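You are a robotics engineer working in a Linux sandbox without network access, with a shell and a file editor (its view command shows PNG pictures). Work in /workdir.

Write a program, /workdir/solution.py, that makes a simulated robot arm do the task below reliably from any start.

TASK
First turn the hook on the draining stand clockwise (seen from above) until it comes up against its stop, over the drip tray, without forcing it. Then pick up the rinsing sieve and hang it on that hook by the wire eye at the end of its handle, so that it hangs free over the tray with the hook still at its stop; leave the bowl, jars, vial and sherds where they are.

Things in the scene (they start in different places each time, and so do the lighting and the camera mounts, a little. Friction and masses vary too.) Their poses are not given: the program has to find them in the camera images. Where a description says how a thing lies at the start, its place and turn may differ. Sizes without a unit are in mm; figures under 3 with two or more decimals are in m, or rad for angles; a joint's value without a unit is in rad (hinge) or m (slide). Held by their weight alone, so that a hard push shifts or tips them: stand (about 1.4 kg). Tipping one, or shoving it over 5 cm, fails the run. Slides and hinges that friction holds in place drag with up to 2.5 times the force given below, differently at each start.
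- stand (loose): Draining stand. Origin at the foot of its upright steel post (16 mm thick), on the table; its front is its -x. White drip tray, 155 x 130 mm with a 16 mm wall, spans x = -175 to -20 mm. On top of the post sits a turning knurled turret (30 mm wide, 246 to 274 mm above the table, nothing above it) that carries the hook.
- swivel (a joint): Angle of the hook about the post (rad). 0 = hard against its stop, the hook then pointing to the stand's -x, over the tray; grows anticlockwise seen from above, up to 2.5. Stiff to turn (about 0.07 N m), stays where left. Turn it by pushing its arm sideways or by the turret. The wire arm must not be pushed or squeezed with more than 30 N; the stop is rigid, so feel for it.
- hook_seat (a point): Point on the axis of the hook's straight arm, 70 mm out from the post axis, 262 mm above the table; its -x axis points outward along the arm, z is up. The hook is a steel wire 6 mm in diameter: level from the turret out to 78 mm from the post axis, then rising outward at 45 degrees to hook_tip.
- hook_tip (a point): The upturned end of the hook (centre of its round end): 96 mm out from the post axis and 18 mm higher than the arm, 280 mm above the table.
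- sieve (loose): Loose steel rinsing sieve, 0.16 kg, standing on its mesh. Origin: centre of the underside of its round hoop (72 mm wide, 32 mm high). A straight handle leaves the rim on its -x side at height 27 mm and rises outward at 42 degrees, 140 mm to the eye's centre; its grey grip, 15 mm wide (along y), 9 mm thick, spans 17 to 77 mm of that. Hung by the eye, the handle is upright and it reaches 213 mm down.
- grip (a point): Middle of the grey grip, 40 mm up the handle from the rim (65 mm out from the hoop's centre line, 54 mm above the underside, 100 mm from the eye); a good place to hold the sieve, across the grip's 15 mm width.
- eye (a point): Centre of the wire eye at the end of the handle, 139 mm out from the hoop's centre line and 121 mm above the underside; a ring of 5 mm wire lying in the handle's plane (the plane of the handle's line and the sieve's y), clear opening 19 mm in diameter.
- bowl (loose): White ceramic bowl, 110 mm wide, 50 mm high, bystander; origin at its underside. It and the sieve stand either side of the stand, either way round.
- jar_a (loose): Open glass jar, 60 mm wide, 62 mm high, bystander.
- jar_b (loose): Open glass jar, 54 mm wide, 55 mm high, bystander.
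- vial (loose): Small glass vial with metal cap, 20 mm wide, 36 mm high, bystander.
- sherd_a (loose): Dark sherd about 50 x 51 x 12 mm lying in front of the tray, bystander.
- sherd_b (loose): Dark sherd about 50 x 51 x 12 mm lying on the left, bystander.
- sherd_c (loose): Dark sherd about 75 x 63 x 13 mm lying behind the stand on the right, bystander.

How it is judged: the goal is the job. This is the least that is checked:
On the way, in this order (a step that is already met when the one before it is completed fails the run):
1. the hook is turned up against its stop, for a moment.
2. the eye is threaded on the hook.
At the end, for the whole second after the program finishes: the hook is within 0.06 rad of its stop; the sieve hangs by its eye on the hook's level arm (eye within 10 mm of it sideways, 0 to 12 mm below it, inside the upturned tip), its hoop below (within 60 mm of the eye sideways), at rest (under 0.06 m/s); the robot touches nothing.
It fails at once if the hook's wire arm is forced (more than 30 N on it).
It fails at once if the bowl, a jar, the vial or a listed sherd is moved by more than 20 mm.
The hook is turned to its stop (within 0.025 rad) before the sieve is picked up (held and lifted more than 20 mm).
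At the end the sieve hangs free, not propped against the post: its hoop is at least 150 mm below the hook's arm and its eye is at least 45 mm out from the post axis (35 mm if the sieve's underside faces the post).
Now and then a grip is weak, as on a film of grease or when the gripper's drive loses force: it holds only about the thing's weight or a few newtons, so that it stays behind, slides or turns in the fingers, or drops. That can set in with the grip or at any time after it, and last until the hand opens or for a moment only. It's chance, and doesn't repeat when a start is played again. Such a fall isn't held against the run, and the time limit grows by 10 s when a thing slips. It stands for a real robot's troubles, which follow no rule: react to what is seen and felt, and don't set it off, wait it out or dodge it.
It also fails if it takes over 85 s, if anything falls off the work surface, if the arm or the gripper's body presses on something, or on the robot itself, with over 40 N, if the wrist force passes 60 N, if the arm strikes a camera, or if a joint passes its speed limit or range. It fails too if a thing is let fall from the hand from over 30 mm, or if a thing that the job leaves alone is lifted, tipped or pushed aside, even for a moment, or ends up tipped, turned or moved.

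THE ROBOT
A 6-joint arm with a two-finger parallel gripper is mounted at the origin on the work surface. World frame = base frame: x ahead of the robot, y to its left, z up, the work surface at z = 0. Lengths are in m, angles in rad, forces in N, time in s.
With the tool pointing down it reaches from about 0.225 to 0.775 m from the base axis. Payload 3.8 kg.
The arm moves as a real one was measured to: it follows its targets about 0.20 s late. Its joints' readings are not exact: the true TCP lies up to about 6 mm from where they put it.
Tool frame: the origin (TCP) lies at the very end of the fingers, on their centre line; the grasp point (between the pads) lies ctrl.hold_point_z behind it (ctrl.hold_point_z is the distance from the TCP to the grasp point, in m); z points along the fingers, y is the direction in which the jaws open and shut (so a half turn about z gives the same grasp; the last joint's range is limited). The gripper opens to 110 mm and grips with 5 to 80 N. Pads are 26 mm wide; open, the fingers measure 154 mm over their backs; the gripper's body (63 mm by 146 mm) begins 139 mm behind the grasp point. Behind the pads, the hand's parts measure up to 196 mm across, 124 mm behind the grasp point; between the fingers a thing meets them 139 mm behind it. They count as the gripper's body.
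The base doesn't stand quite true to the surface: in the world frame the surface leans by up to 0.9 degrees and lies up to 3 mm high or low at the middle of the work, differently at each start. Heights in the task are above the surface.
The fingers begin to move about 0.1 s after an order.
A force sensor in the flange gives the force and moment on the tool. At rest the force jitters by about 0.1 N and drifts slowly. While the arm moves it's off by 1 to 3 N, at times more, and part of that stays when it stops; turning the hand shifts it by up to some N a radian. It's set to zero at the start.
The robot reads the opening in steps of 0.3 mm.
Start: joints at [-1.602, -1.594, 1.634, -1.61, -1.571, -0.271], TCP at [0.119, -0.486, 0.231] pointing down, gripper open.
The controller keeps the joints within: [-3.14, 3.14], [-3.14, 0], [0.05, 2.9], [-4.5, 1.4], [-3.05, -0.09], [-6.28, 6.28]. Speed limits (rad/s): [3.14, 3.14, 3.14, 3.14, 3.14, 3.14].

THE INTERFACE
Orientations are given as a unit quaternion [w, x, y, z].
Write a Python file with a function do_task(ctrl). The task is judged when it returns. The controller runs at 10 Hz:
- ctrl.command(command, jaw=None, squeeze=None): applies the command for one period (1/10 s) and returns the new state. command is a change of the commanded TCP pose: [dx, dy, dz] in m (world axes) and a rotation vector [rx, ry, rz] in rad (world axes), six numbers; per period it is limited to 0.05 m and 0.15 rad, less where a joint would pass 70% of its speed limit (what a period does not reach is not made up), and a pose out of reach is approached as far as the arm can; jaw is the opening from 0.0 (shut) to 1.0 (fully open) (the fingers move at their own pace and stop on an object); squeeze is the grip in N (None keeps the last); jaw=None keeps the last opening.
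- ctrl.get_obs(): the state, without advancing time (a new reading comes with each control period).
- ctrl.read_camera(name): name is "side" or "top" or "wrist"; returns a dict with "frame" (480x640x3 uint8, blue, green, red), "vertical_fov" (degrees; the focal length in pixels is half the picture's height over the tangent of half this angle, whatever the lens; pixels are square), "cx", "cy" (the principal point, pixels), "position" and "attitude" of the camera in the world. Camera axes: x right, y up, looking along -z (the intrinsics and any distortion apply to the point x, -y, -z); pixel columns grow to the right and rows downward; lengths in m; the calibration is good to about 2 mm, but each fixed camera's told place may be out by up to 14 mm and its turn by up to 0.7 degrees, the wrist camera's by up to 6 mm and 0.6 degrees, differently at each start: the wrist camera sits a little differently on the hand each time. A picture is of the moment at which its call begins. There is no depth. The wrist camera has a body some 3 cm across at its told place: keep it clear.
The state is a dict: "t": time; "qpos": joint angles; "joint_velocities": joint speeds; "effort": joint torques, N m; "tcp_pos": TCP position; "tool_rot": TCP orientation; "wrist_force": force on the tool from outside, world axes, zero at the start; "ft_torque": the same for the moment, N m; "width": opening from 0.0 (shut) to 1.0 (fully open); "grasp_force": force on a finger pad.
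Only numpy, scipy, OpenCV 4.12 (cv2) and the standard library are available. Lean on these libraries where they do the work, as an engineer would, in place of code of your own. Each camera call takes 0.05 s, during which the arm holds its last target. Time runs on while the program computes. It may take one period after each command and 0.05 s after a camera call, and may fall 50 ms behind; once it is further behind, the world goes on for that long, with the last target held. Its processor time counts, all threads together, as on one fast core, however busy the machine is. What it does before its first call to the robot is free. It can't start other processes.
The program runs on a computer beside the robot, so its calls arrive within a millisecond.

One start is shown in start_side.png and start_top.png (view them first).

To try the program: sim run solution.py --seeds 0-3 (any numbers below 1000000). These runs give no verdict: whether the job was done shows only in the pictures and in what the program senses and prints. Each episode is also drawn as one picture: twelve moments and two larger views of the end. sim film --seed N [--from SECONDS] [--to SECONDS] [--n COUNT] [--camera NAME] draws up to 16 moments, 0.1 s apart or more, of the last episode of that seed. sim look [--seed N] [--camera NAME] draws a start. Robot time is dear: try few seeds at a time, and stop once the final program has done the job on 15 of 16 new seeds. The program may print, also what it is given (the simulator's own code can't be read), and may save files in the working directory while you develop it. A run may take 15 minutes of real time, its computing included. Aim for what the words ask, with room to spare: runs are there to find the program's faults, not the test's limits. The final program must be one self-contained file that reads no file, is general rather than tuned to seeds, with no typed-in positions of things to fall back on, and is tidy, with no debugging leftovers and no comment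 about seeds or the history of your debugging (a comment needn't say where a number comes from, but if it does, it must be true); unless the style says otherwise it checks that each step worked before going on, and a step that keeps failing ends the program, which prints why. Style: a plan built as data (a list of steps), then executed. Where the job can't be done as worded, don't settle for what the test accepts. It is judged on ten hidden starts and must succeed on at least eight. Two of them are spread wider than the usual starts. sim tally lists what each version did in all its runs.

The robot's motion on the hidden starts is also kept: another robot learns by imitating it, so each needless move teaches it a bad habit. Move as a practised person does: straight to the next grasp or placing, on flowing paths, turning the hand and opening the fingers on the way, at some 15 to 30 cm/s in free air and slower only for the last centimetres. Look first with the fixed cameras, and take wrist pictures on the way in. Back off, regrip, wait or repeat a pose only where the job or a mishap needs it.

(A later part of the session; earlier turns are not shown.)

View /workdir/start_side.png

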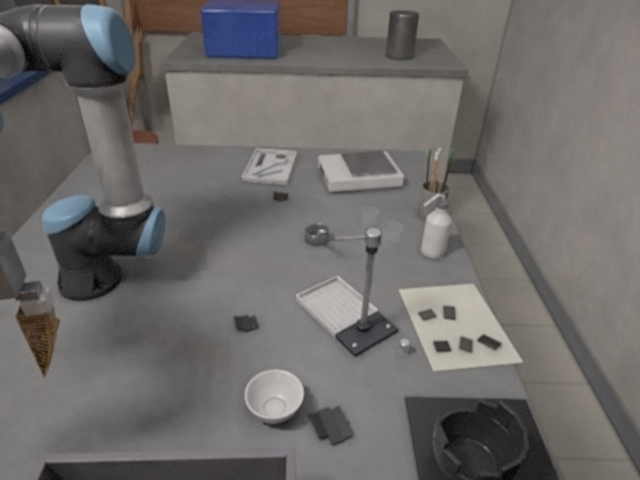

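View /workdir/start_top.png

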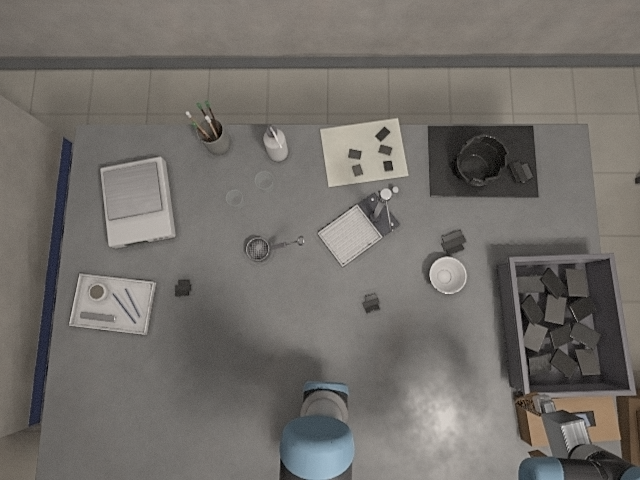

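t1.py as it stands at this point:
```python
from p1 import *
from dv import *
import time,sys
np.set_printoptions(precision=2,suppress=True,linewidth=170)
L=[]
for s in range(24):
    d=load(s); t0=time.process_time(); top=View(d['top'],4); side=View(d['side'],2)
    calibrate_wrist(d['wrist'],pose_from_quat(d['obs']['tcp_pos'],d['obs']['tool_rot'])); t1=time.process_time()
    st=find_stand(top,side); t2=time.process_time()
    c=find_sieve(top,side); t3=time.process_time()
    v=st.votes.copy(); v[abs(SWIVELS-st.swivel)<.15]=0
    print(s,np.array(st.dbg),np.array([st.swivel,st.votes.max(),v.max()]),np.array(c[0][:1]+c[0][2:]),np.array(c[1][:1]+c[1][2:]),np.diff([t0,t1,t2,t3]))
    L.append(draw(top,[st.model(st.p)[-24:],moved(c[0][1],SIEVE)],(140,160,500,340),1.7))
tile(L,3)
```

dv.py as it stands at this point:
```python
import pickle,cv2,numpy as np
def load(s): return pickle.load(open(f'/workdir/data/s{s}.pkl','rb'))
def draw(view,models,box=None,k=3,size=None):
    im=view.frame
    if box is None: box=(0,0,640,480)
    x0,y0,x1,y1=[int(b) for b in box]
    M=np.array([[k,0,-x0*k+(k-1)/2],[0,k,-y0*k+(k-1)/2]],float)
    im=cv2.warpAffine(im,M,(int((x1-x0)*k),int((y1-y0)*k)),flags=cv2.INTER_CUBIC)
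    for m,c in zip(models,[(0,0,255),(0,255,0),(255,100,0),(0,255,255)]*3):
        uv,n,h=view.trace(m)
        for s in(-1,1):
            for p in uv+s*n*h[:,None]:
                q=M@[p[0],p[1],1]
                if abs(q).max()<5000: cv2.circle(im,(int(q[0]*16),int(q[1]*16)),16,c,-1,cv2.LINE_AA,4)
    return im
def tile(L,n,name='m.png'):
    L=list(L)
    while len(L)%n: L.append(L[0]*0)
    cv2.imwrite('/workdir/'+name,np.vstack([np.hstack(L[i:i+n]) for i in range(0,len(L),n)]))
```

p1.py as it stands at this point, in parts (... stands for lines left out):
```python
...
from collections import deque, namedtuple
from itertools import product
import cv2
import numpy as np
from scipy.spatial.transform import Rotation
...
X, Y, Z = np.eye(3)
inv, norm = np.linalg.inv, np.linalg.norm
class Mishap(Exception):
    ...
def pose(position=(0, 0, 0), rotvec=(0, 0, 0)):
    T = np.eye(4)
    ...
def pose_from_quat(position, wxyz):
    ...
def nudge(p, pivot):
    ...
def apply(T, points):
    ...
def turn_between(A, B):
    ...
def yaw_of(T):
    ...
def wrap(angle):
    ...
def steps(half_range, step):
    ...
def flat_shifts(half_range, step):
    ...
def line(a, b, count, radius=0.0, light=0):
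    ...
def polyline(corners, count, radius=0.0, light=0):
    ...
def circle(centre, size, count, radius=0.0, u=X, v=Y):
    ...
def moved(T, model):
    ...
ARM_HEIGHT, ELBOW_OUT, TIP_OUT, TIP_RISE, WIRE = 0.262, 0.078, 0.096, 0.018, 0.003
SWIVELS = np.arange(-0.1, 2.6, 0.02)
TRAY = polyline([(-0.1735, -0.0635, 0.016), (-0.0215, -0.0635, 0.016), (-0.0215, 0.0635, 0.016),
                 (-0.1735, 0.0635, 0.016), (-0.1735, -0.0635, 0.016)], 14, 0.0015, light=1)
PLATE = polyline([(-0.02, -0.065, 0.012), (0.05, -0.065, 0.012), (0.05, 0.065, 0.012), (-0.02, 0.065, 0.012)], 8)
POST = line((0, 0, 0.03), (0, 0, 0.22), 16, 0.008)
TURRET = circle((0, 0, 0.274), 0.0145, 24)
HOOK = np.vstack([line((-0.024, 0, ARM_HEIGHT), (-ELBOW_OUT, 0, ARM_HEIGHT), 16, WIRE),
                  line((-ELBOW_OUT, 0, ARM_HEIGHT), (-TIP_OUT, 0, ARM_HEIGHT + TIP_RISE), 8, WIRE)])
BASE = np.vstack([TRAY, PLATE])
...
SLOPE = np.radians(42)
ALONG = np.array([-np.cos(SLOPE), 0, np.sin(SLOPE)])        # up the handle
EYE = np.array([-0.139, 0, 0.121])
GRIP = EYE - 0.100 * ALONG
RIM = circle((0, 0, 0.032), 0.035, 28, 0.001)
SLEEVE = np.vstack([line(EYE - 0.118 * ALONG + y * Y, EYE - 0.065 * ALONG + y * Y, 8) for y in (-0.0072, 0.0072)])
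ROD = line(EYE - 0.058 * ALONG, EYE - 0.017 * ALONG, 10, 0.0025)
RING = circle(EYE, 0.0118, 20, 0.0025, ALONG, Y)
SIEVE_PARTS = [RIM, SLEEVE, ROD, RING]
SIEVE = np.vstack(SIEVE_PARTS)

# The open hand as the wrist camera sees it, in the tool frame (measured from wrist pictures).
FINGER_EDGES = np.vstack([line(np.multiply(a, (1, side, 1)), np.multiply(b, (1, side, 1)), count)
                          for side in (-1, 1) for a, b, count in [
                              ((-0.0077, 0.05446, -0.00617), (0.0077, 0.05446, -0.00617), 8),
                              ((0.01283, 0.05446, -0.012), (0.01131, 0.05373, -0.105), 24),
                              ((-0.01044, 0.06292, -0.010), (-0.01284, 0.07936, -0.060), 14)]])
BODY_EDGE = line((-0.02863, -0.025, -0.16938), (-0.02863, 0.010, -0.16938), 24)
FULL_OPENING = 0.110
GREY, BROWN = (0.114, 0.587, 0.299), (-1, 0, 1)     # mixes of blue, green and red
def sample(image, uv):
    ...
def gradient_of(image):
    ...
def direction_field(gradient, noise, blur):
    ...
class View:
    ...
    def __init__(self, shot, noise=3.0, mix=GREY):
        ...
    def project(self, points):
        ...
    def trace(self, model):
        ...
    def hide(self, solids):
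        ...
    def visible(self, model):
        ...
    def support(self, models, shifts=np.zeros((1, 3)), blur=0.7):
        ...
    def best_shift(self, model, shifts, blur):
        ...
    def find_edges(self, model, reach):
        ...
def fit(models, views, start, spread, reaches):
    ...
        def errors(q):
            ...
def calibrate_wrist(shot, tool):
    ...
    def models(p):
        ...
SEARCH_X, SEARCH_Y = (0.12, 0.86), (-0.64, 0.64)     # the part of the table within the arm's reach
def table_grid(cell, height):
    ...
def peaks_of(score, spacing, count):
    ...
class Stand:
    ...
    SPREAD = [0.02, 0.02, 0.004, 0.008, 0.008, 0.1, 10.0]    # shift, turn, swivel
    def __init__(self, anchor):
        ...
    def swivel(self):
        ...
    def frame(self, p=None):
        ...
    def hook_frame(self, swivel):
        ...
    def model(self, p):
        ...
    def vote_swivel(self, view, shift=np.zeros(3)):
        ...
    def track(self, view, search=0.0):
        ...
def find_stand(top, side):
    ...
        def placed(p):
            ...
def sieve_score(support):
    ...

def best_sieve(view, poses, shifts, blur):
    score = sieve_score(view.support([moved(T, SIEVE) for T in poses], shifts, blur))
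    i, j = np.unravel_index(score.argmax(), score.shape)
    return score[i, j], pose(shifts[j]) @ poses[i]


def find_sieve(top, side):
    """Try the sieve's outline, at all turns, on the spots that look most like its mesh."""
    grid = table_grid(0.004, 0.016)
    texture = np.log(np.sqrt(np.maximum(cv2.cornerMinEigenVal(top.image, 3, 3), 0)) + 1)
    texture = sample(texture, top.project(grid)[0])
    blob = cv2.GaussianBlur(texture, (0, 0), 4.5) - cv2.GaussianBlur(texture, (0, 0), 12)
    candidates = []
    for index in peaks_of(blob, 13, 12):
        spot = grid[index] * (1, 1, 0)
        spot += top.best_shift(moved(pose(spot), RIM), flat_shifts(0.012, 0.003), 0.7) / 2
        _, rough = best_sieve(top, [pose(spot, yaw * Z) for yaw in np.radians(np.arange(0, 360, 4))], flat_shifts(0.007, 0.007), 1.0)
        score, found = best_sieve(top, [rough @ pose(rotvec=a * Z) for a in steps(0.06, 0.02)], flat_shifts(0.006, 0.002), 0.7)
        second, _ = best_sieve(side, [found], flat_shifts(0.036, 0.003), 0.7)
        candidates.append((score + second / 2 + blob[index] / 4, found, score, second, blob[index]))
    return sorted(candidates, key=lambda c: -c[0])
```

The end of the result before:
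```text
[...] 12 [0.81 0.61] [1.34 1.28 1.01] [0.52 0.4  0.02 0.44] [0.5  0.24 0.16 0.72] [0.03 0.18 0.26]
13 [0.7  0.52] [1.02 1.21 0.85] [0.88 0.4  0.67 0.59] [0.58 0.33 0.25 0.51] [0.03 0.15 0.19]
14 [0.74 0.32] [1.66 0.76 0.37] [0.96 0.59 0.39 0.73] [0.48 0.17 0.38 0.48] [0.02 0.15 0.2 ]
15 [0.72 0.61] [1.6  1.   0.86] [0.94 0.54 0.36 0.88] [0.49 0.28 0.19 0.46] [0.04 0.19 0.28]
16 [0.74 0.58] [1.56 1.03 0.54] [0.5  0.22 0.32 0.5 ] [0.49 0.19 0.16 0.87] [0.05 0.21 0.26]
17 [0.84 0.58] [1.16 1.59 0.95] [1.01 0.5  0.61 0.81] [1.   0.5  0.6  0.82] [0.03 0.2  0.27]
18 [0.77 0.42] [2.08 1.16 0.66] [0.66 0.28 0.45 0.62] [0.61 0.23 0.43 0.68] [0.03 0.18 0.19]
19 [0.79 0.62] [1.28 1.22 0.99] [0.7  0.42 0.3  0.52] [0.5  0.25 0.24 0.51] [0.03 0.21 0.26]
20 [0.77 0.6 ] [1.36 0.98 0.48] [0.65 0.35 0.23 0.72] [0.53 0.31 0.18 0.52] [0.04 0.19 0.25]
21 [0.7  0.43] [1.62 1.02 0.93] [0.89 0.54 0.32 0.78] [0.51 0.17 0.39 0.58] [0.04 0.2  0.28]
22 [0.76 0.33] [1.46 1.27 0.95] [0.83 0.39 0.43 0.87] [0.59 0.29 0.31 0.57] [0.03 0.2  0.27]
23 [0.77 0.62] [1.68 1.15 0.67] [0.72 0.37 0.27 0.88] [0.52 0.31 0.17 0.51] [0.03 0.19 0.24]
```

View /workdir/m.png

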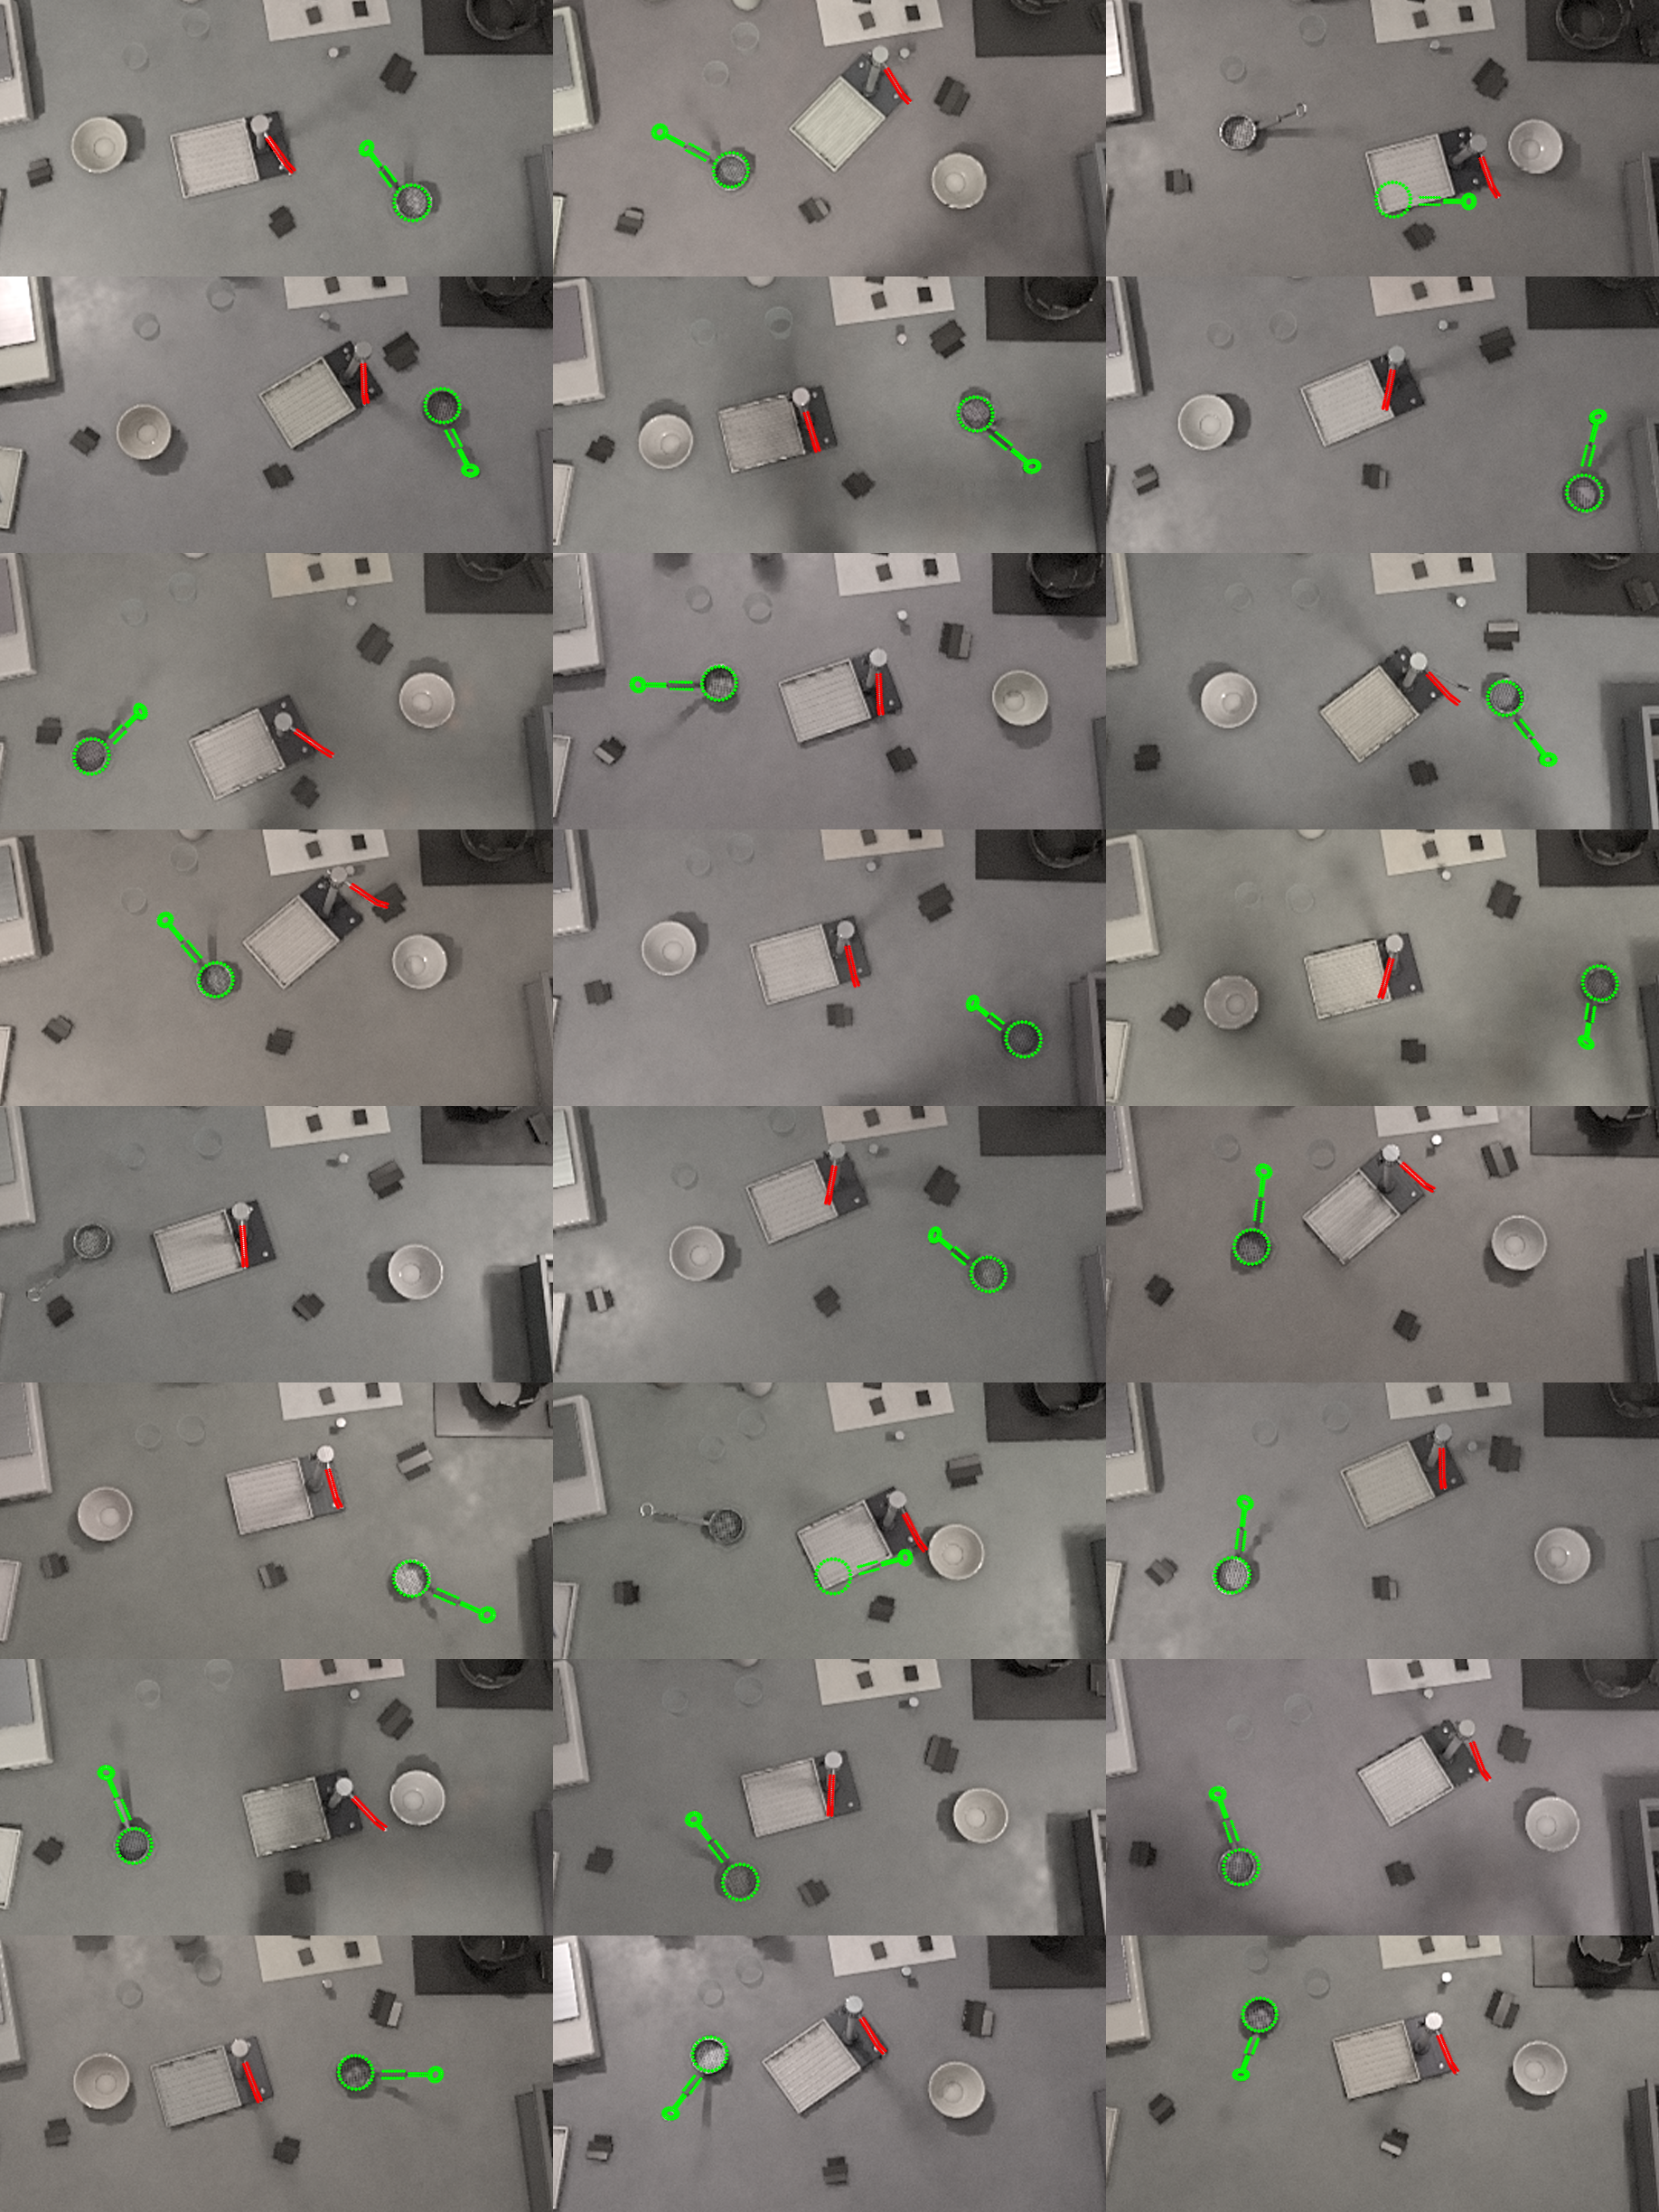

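```bash
cd /workdir; python3 - <<'E'
s=open('p1.py').read()
i=s.index('def find_sieve')
s=s[:i]+'''def find_sieve(top, side):
    """Pair the spots that look like the mesh with those that look like the eye, and try the
    sieve's outline on each pair."""
    texture = np.log(np.sqrt(np.maximum(cv2.cornerMinEigenVal(top.image, 3, 3), 0)) + 1)

    def spots(height, size, count):
        grid = table_grid(0.004, height)
        plan = sample(texture, top.project(grid)[0])
        blob = cv2.GaussianBlur(plan, (0, 0), size) - cv2.GaussianBlur(plan, (0, 0), 3 * size)
        return [(grid[i], blob[i]) for i in peaks_of(blob, 2 * int(size) + 5, count)]

    pairs = []
    for (hoop, a), (eye, b) in product(spots(0.016, 4.5, 30), spots(EYE[2], 2.2, 120)):
        dx, dy, _ = hoop - eye
        if abs(np.hypot(dx, dy) + EYE[0]) < 0.025:
            rough = pose(eye, np.arctan2(dy, dx) * Z) @ pose(-EYE)
            clutter = sample(texture, top.project(apply(rough, SURROUNDS))[0]).mean()
            pairs.append(((a + b) / 4 - clutter / 2, rough, a, b, clutter))
    candidates = []
    for likeness, rough, a, b, clutter in sorted(pairs, key=lambda pair: -pair[0])[:12]:
        turned = [rough @ pose(EYE, angle * Z) @ pose(-EYE) for angle in steps(0.12, 0.02)]
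        score, found = best_sieve(top, turned, flat_shifts(0.008, 0.002), 0.7)
        second, _ = best_sieve(side, [found], flat_shifts(0.036, 0.003), 0.7)
        candidates.append((score + second / 3 + likeness, found, score, second, a, b, clutter))
    return sorted(candidates, key=lambda c: -c[0])
'''
s=s.replace("SIEVE = np.vstack(SIEVE_PARTS)\n","""SIEVE = np.vstack(SIEVE_PARTS)
SURROUNDS = np.vstack([circle((0, 0, 0.016), 0.058, 12)] +
                      [line(GRIP + y * Y, EYE + 0.02 * ALONG + y * Y, 8) for y in (-0.03, 0.03)])[:, :3]
""")
open('p1.py','w').write(s)
E
OMP_NUM_THREADS=1 python3 t1.py | cut -d']' -f3-
```

View /workdir/m.png

```text
 [0.66 0.51 0.58 0.95 0.87 1.01] [0.24 0.25 0.35 0.55 0.99 1.01] [0.04 0.2  0.19]
 [0.16 0.2  0.19 0.48 1.1  0.99] [0.02 0.06 0.43 0.83 0.93 1.24] [0.03 0.18 0.18]
 [0.32 0.22 0.27 0.49 0.85 0.65] [0.28 0.27 0.15 1.04 1.11 1.16] [0.03 0.16 0.15]
 [0.25 0.25 0.58 0.68 0.87 1.16] [0.15 0.25 0.24 0.48 0.87 1.03] [0.02 0.14 0.18]
 [0.49 0.45 0.35 0.86 1.02 1.09] [0.15 0.18 0.43 0.57 0.72 0.98] [0.03 0.14 0.18]
 [0.56 0.38 0.64 0.73 1.14 1.01] [0.12 0.2  0.16 0.34 0.78 0.85] [0.03 0.19 0.25]
 [0.26 0.32 0.23 0.67 0.98 1.1 ] [0.15 0.2  0.38 0.49 0.71 0.94] [0.03 0.18 0.21]
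 [0.73 0.58 0.38 0.94 1.1  0.97] [0.1  0.04 0.22 0.52 1.1  0.84] [0.04 0.2  0.24]
 [0.05 0.08 0.09 0.8  1.19 1.11] [0.03 0.07 0.09 0.57 1.19 1.02] [0.04 0.19 0.2 ]
 [0.64 0.5  0.51 0.84 0.98 0.96] [0.19 0.18 0.33 0.5  0.97 0.94] [0.03 0.19 0.2 ]
 [0.18 0.21 0.42 0.49 0.88 1.02] [0.11 0.23 0.18 0.59 0.55 0.94] [0.04 0.15 0.16]
 [0.49 0.44 0.37 0.62 1.06 1.  ] [0.14 0.17 0.32 0.47 0.82 0.93] [0.03 0.15 0.21]
 [0.12 0.22 0.37 0.51 1.02 1.21] [0.11 0.24 0.17 0.79 0.72 1.14] [0.04 0.21 0.23]
 [0.57 0.4  0.67 0.66 1.19 1.03] [0.09 0.25 0.16 0.22 0.67 0.86] [0.04 0.18 0.23]
 [0.65 0.59 0.36 0.81 1.05 1.04] [0.1  0.17 0.24 0.4  1.31 1.15] [0.04 0.2  0.28]
 [0.64 0.54 0.37 0.98 1.08 1.07] [0.19 0.19 0.21 0.47 1.27 1.02] [0.04 0.18 0.22]
 [0.42 0.38 0.19 0.96 1.03 1.02] [0.05 0.13 0.1  0.7  0.82 0.99] [0.03 0.17 0.18]
 [0.65 0.5  0.6  0.91 1.17 1.14] [0.63 0.5  0.6  0.9  1.17 1.17] [0.03 0.14 0.15]
 [0.17 0.23 0.25 0.48 0.71 0.88] [0.16 0.17 0.44 0.62 0.91 1.09] [0.03 0.2  0.23]
 [0.42 0.42 0.29 0.58 1.11 1.03] [0.04 0.11 0.13 0.53 1.08 1.04] [0.04 0.22 0.21]
 [0.37 0.35 0.22 0.8  1.11 1.07] [0.12 0.29 0.2  0.54 1.07 1.29] [0.03 0.18 0.21]
 [0.58 0.54 0.34 0.86 1.02 1.07] [0.07 0.17 0.19 0.55 0.98 1.1 ] [0.03 0.2  0.23]
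 [0.53 0.39 0.43 0.96 1.23 1.1 ] [0.14 0.28 0.12 0.33 0.85 0.95] [0.03 0.18 0.21]
 [0.41 0.36 0.26 0.98 1.02 1.08] [0.12 0.14 0.24 0.5  1.32 1.11] [0.04 0.19 0.17]
```

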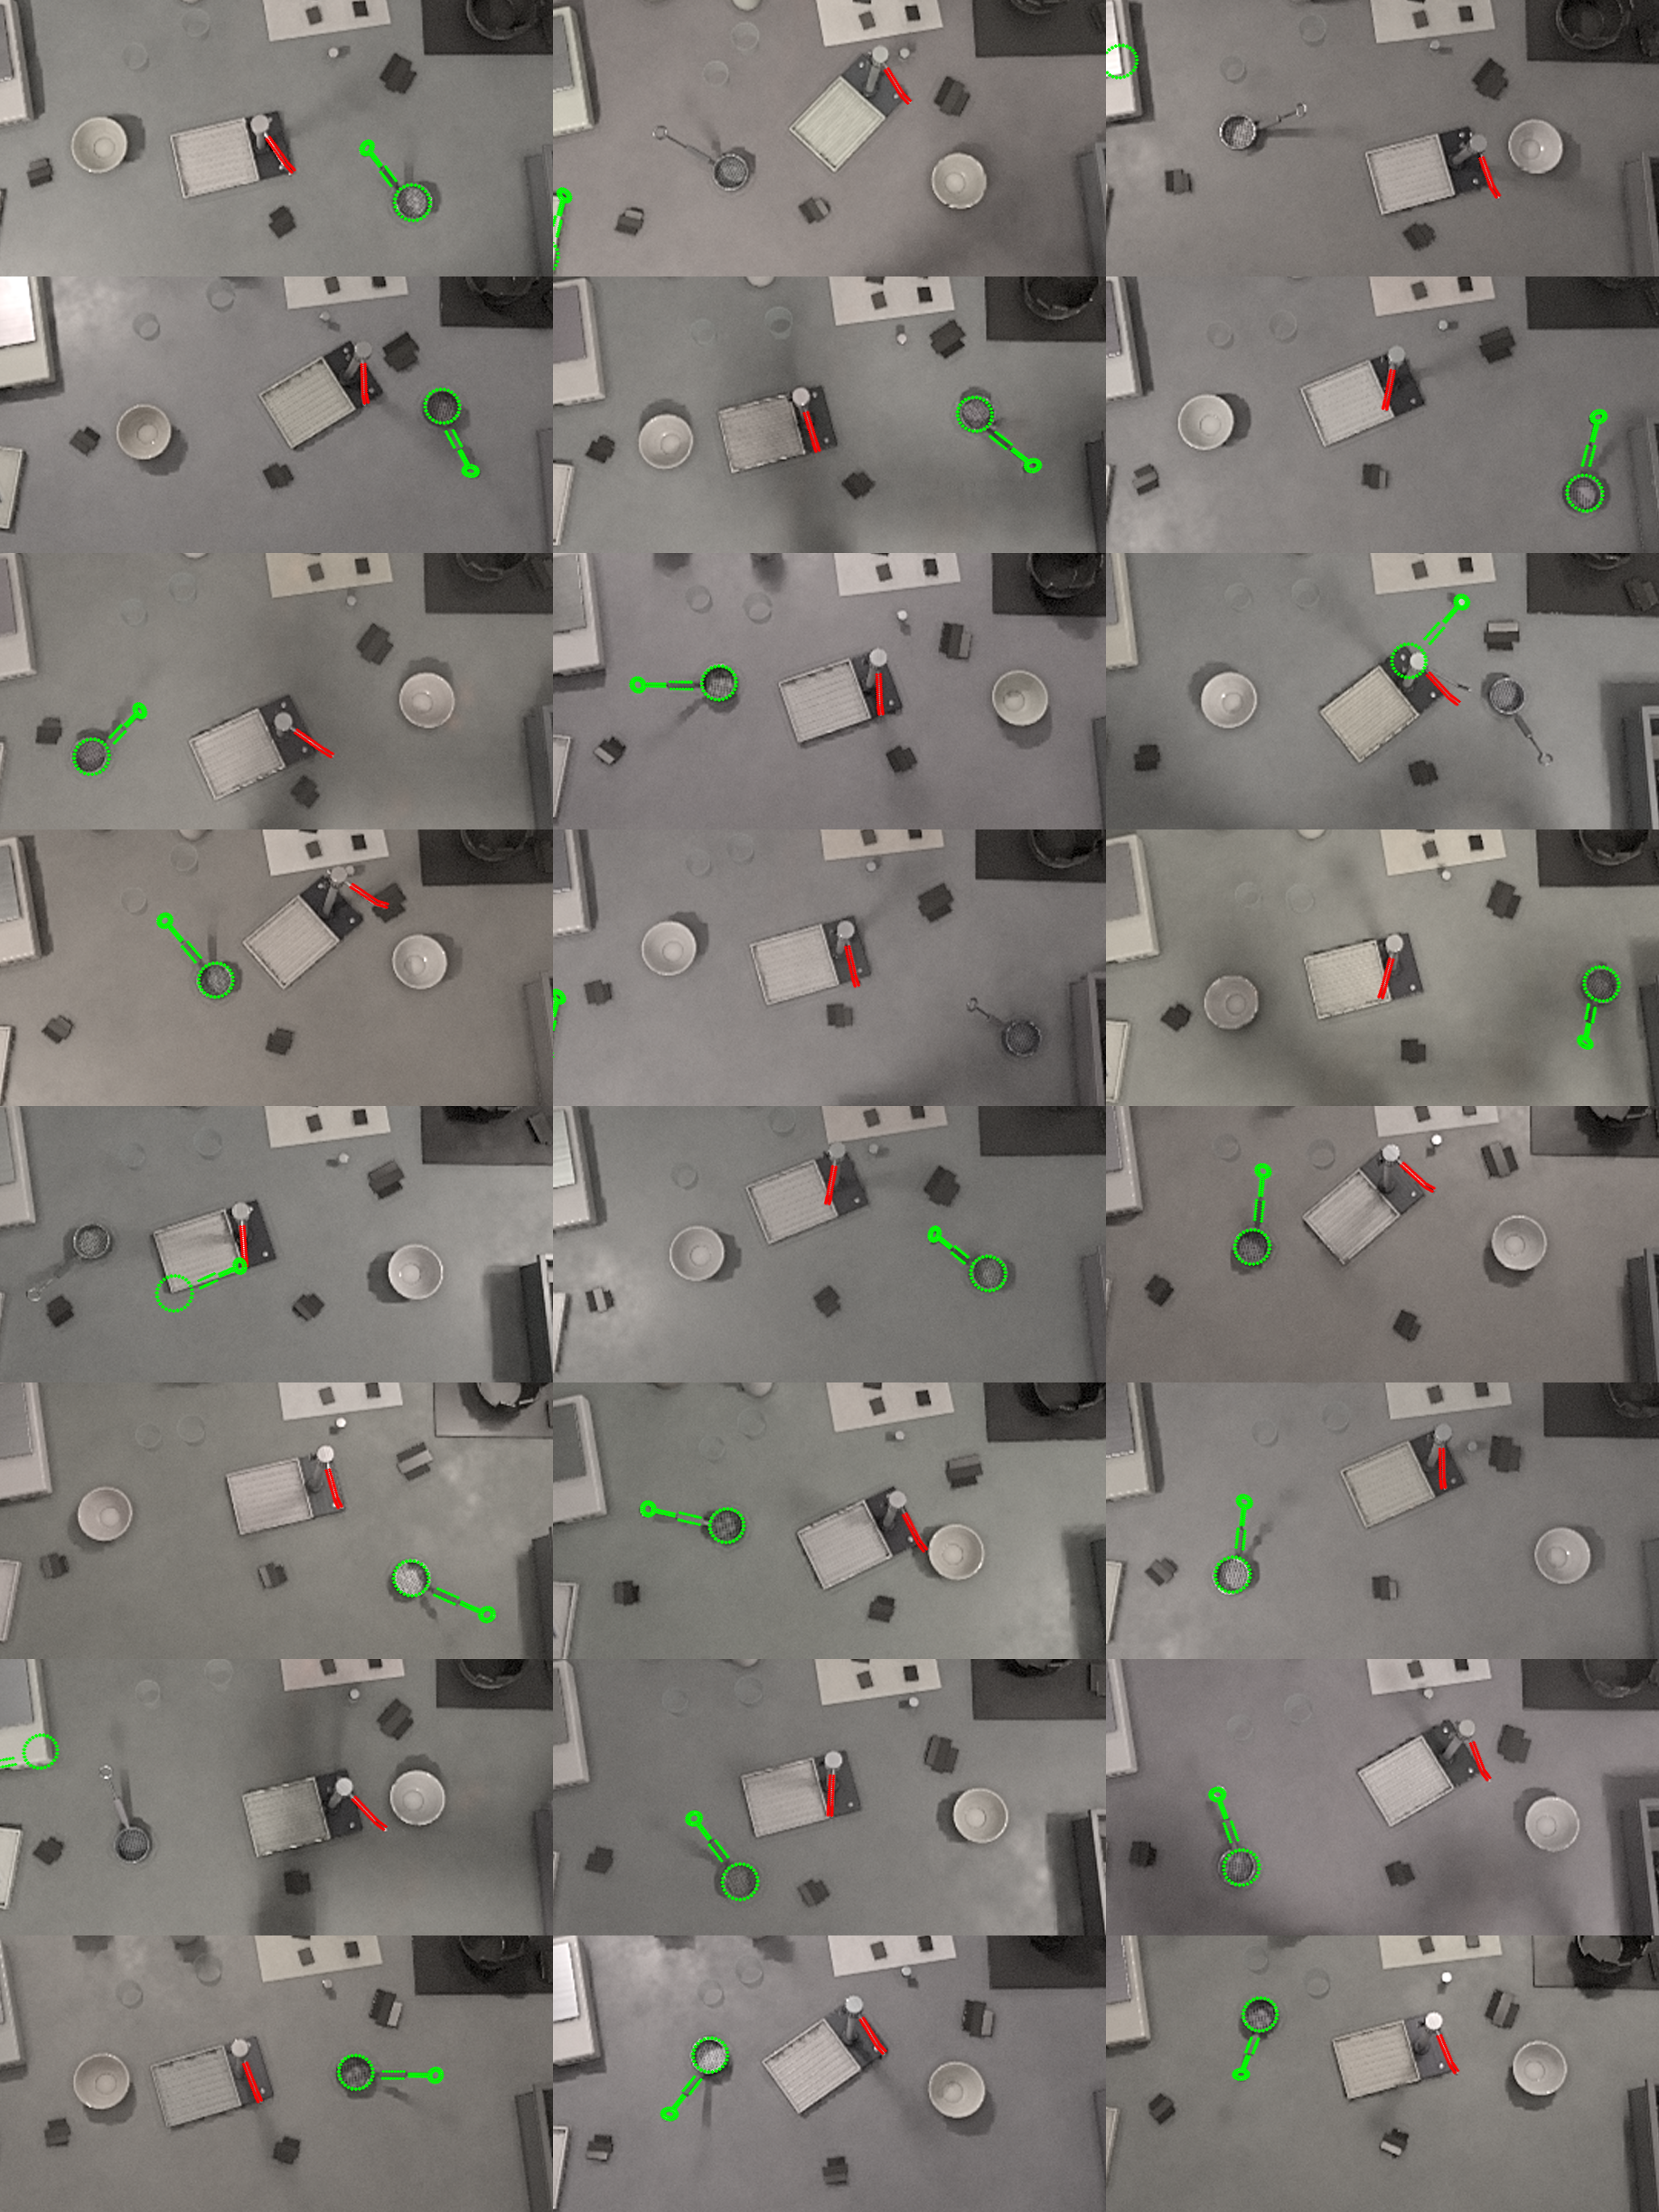

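```bash
cd /workdir; cat > t2.py <<'E'
from p1 import *
from dv import *
L=[]
for s,(x,y) in {1:(245,265),2:(240,240),8:(412,268),10:(415,290),12:(187,260),18:(222,265)}.items():
    d=load(s); top=View(d['top'],4)
    texture = np.log(np.sqrt(np.maximum(cv2.cornerMinEigenVal(top.image, 3, 3), 0)) + 1)
    def spots(height, size, count):
        grid = table_grid(0.004, height)
        plan = sample(texture, top.project(grid)[0])
        blob = cv2.GaussianBlur(plan, (0, 0), size) - cv2.GaussianBlur(plan, (0, 0), 3 * size)
        return [(grid[i], blob[i]) for i in peaks_of(blob, 2 * int(size) + 5, count)]
    A=spots(.016,4.5,30);B=spots(.121,2.2,120)
    for fr in (top.frame,cv2.cvtColor((texture*70).clip(0,255).astype(np.uint8),cv2.COLOR_GRAY2BGR)):
        top.frame=fr
        L.append(draw(top,[np.vstack([circle(p,.003,8) for p,_ in A]),np.vstack([circle(p,.002,8) for p,_ in B])],(x-60,y-60,x+60,y+60),4))
    for p,a in A:
        if norm(top.project(p)[0]-(x,y))<50: print(s,p.round(3),round(a,2),[(round(norm((p-q)[:2]),3),round(float(b),2)) for q,b in B if norm((p-q)[:2])<.2])
tile(L,4)
E
python3 t2.py
```

View /workdir/m.png

```text
1 [0.524 0.224 0.016] 0.83 [(np.float64(0.113), 1.12), (np.float64(0.156), 0.93), (np.float64(0.179), 0.86), (np.float64(0.194), 0.74), (np.float64(0.02), 0.69), (np.float64(0.071), 0.69), (np.float64(0.189), 0.45), (np.float64(0.058), 0.38), (np.float64(0.157), 0.26), (np.float64(0.153), 0.25), (np.float64(0.198), 0.17)]
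1 [0.584 0.356 0.016] 0.67 [(np.float64(0.032), 1.12), (np.float64(0.112), 0.9), (np.float64(0.172), 0.86), (np.float64(0.167), 0.74), (np.float64(0.165), 0.69), (np.float64(0.181), 0.69), (np.float64(0.148), 0.67), (np.float64(0.194), 0.67), (np.float64(0.088), 0.38), (np.float64(0.18), 0.26), (np.float64(0.145), 0.25), (np.float64(0.181), 0.21)]
2 [0.6   0.26  0.016] 1.04 [(np.float64(0.122), 1.11), (np.float64(0.029), 0.95), (np.float64(0.04), 0.82), (np.float64(0.142), 0.66), (np.float64(0.051), 0.63), (np.float64(0.162), 0.56), (np.float64(0.08), 0.56), (np.float64(0.184), 0.53), (np.float64(0.162), 0.52), (np.float64(0.164), 0.32), (np.float64(0.082), 0.28), (np.float64(0.1), 0.28), (np.float64(0.142), 0.14), (np.float64(0.142), 0.14)]
2 [0.644 0.156 0.016] 0.61 [(np.float64(0.026), 1.11), (np.float64(0.092), 0.95), (np.float64(0.183), 0.83), (np.float64(0.15), 0.82), (np.float64(0.127), 0.63), (np.float64(0.047), 0.56), (np.float64(0.129), 0.28), (np.float64(0.115), 0.28), (np.float64(0.125), 0.26), (np.float64(0.134), 0.24), (np.float64(0.077), 0.14)]
8 [ 0.544 -0.296  0.016] 0.75 [(np.float64(0.113), 1.08), (np.float64(0.168), 0.96), (np.float64(0.052), 0.8), (np.float64(0.065), 0.79), (np.float64(0.036), 0.74), (np.float64(0.154), 0.74), (np.float64(0.117), 0.73), (np.float64(0.192), 0.69), (np.float64(0.14), 0.68), (np.float64(0.115), 0.65), (np.float64(0.128), 0.56), (np.float64(0.197), 0.5), (np.float64(0.181), 0.44), (np.float64(0.165), 0.33), (np.float64(0.195), 0.27)]
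8 [ 0.444 -0.368  0.016] 0.6 [(np.float64(0.028), 1.08), (np.float64(0.175), 0.8), (np.float64(0.07), 0.79), (np.float64(0.134), 0.74), (np.float64(0.192), 0.71), (np.float64(0.188), 0.41), (np.float64(0.181), 0.41), (np.float64(0.165), 0.33), (np.float64(0.138), 0.27), (np.float64(0.165), 0.23), (np.float64(0.14), 0.21), (np.float64(0.12), 0.17), (np.float64(0.121), 0.15)]
10 [ 0.476 -0.32   0.016] 0.54 [(np.float64(0.028), 1.0), (np.float64(0.093), 0.61), (np.float64(0.059), 0.6), (np.float64(0.198), 0.54), (np.float64(0.098), 0.5), (np.float64(0.187), 0.46), (np.float64(0.195), 0.45), (np.float64(0.122), 0.4), (np.float64(0.161), 0.39), (np.float64(0.159), 0.24), (np.float64(0.097), 0.16)]
10 [ 0.428 -0.396  0.016] 0.51 [(np.float64(0.113), 1.0), (np.float64(0.011), 0.61), (np.float64(0.036), 0.6), (np.float64(0.051), 0.5), (np.float64(0.144), 0.46), (np.float64(0.174), 0.46), (np.float64(0.044), 0.4), (np.float64(0.119), 0.39), (np.float64(0.144), 0.26), (np.float64(0.147), 0.25), (np.float64(0.082), 0.24), (np.float64(0.131), 0.2), (np.float64(0.108), 0.16), (np.float64(0.17), 0.15)]
12 [0.576 0.376 0.016] 0.79 [(np.float64(0.156), 0.84), (np.float64(0.134), 0.72), (np.float64(0.079), 0.69), (np.float64(0.176), 0.67), (np.float64(0.045), 0.61), (np.float64(0.152), 0.59), (np.float64(0.014), 0.57), (np.float64(0.064), 0.52), (np.float64(0.04), 0.51), (np.float64(0.148), 0.5), (np.float64(0.173), 0.48), (np.float64(0.153), 0.38), (np.float64(0.174), 0.3), (np.float64(0.167), 0.28), (np.float64(0.173), 0.17)]
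12 [0.472 0.472 0.016] 0.45 [(np.float64(0.03), 0.72), (np.float64(0.126), 0.69), (np.float64(0.038), 0.67), (np.float64(0.132), 0.61), (np.float64(0.125), 0.59), (np.float64(0.154), 0.58), (np.float64(0.144), 0.57), (np.float64(0.156), 0.52), (np.float64(0.187), 0.52), (np.float64(0.174), 0.51), (np.float64(0.156), 0.5), (np.float64(0.109), 0.5), (np.float64(0.102), 0.48), (np.float64(0.188), 0.44), (np.float64(0.108), 0.44), (np.float64(0.061), 0.41), (np.float64(0.14), 0.36), (np.float64(0.173), 0.35), (np.float64(0.099), 0.34), (np.float64(0.164), 0.29), (np.float64(0.195), 0.25), (np.float64(0.181), 0.23), (np.float64(0.176), 0.16)]
12 [0.616 0.5   0.016] 0.44 [(np.float64(0.166), 0.72), (np.float64(0.052), 0.69), (np.float64(0.156), 0.67), (np.float64(0.165), 0.61), (np.float64(0.043), 0.59), (np.float64(0.104), 0.58), (np.float64(0.144), 0.57), (np.float64(0.194), 0.52), (np.float64(0.168), 0.51), (np.float64(0.146), 0.44), (np.float64(0.172), 0.44), (np.float64(0.196), 0.41), (np.float64(0.061), 0.38), (np.float64(0.139), 0.3), (np.float64(0.097), 0.3), (np.float64(0.057), 0.3), (np.float64(0.198), 0.29), (np.float64(0.154), 0.18), (np.float64(0.108), 0.17)]
12 [0.424 0.42  0.016] 0.38 [(np.float64(0.043), 0.72), (np.float64(0.175), 0.69), (np.float64(0.095), 0.67), (np.float64(0.129), 0.61), (np.float64(0.193), 0.59), (np.float64(0.155), 0.57), (np.float64(0.141), 0.52), (np.float64(0.18), 0.52), (np.float64(0.177), 0.51), (np.float64(0.048), 0.5), (np.float64(0.031), 0.48), (np.float64(0.165), 0.44), (np.float64(0.084), 0.41), (np.float64(0.143), 0.36), (np.float64(0.195), 0.35), (np.float64(0.098), 0.34), (np.float64(0.185), 0.23), (np.float64(0.109), 0.16)]
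18 [0.476 0.312 0.016] 0.75 [(np.float64(0.104), 1.17), (np.float64(0.184), 0.91), (np.float64(0.016), 0.87), (np.float64(0.184), 0.73), (np.float64(0.052), 0.64), (np.float64(0.075), 0.64), (np.float64(0.127), 0.58), (np.float64(0.106), 0.58), (np.float64(0.049), 0.56), (np.float64(0.137), 0.43), (np.float64(0.196), 0.33)]
18 [0.596 0.368 0.016] 0.69 [(np.float64(0.034), 1.17), (np.float64(0.184), 0.91), (np.float64(0.14), 0.87), (np.float64(0.08), 0.73), (np.float64(0.161), 0.7), (np.float64(0.088), 0.64), (np.float64(0.124), 0.62), (np.float64(0.163), 0.58), (np.float64(0.162), 0.58), (np.float64(0.144), 0.56), (np.float64(0.181), 0.56), (np.float64(0.185), 0.36), (np.float64(0.184), 0.24), (np.float64(0.155), 0.18)]
18 [0.448 0.464 0.016] 0.47 [(np.float64(0.178), 1.17), (np.float64(0.036), 0.91), (np.float64(0.133), 0.89), (np.float64(0.17), 0.87), (np.float64(0.17), 0.79), (np.float64(0.153), 0.73), (np.float64(0.147), 0.7), (np.float64(0.172), 0.64), (np.float64(0.195), 0.64), (np.float64(0.143), 0.62), (np.float64(0.028), 0.58), (np.float64(0.053), 0.58), (np.float64(0.165), 0.56), (np.float64(0.149), 0.55), (np.float64(0.176), 0.5), (np.float64(0.162), 0.45), (np.float64(0.174), 0.44), (np.float64(0.057), 0.43), (np.float64(0.108), 0.41), (np.float64(0.087), 0.38), (np.float64(0.108), 0.36), (np.float64(0.051), 0.33), (np.float64(0.12), 0.24)]
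```

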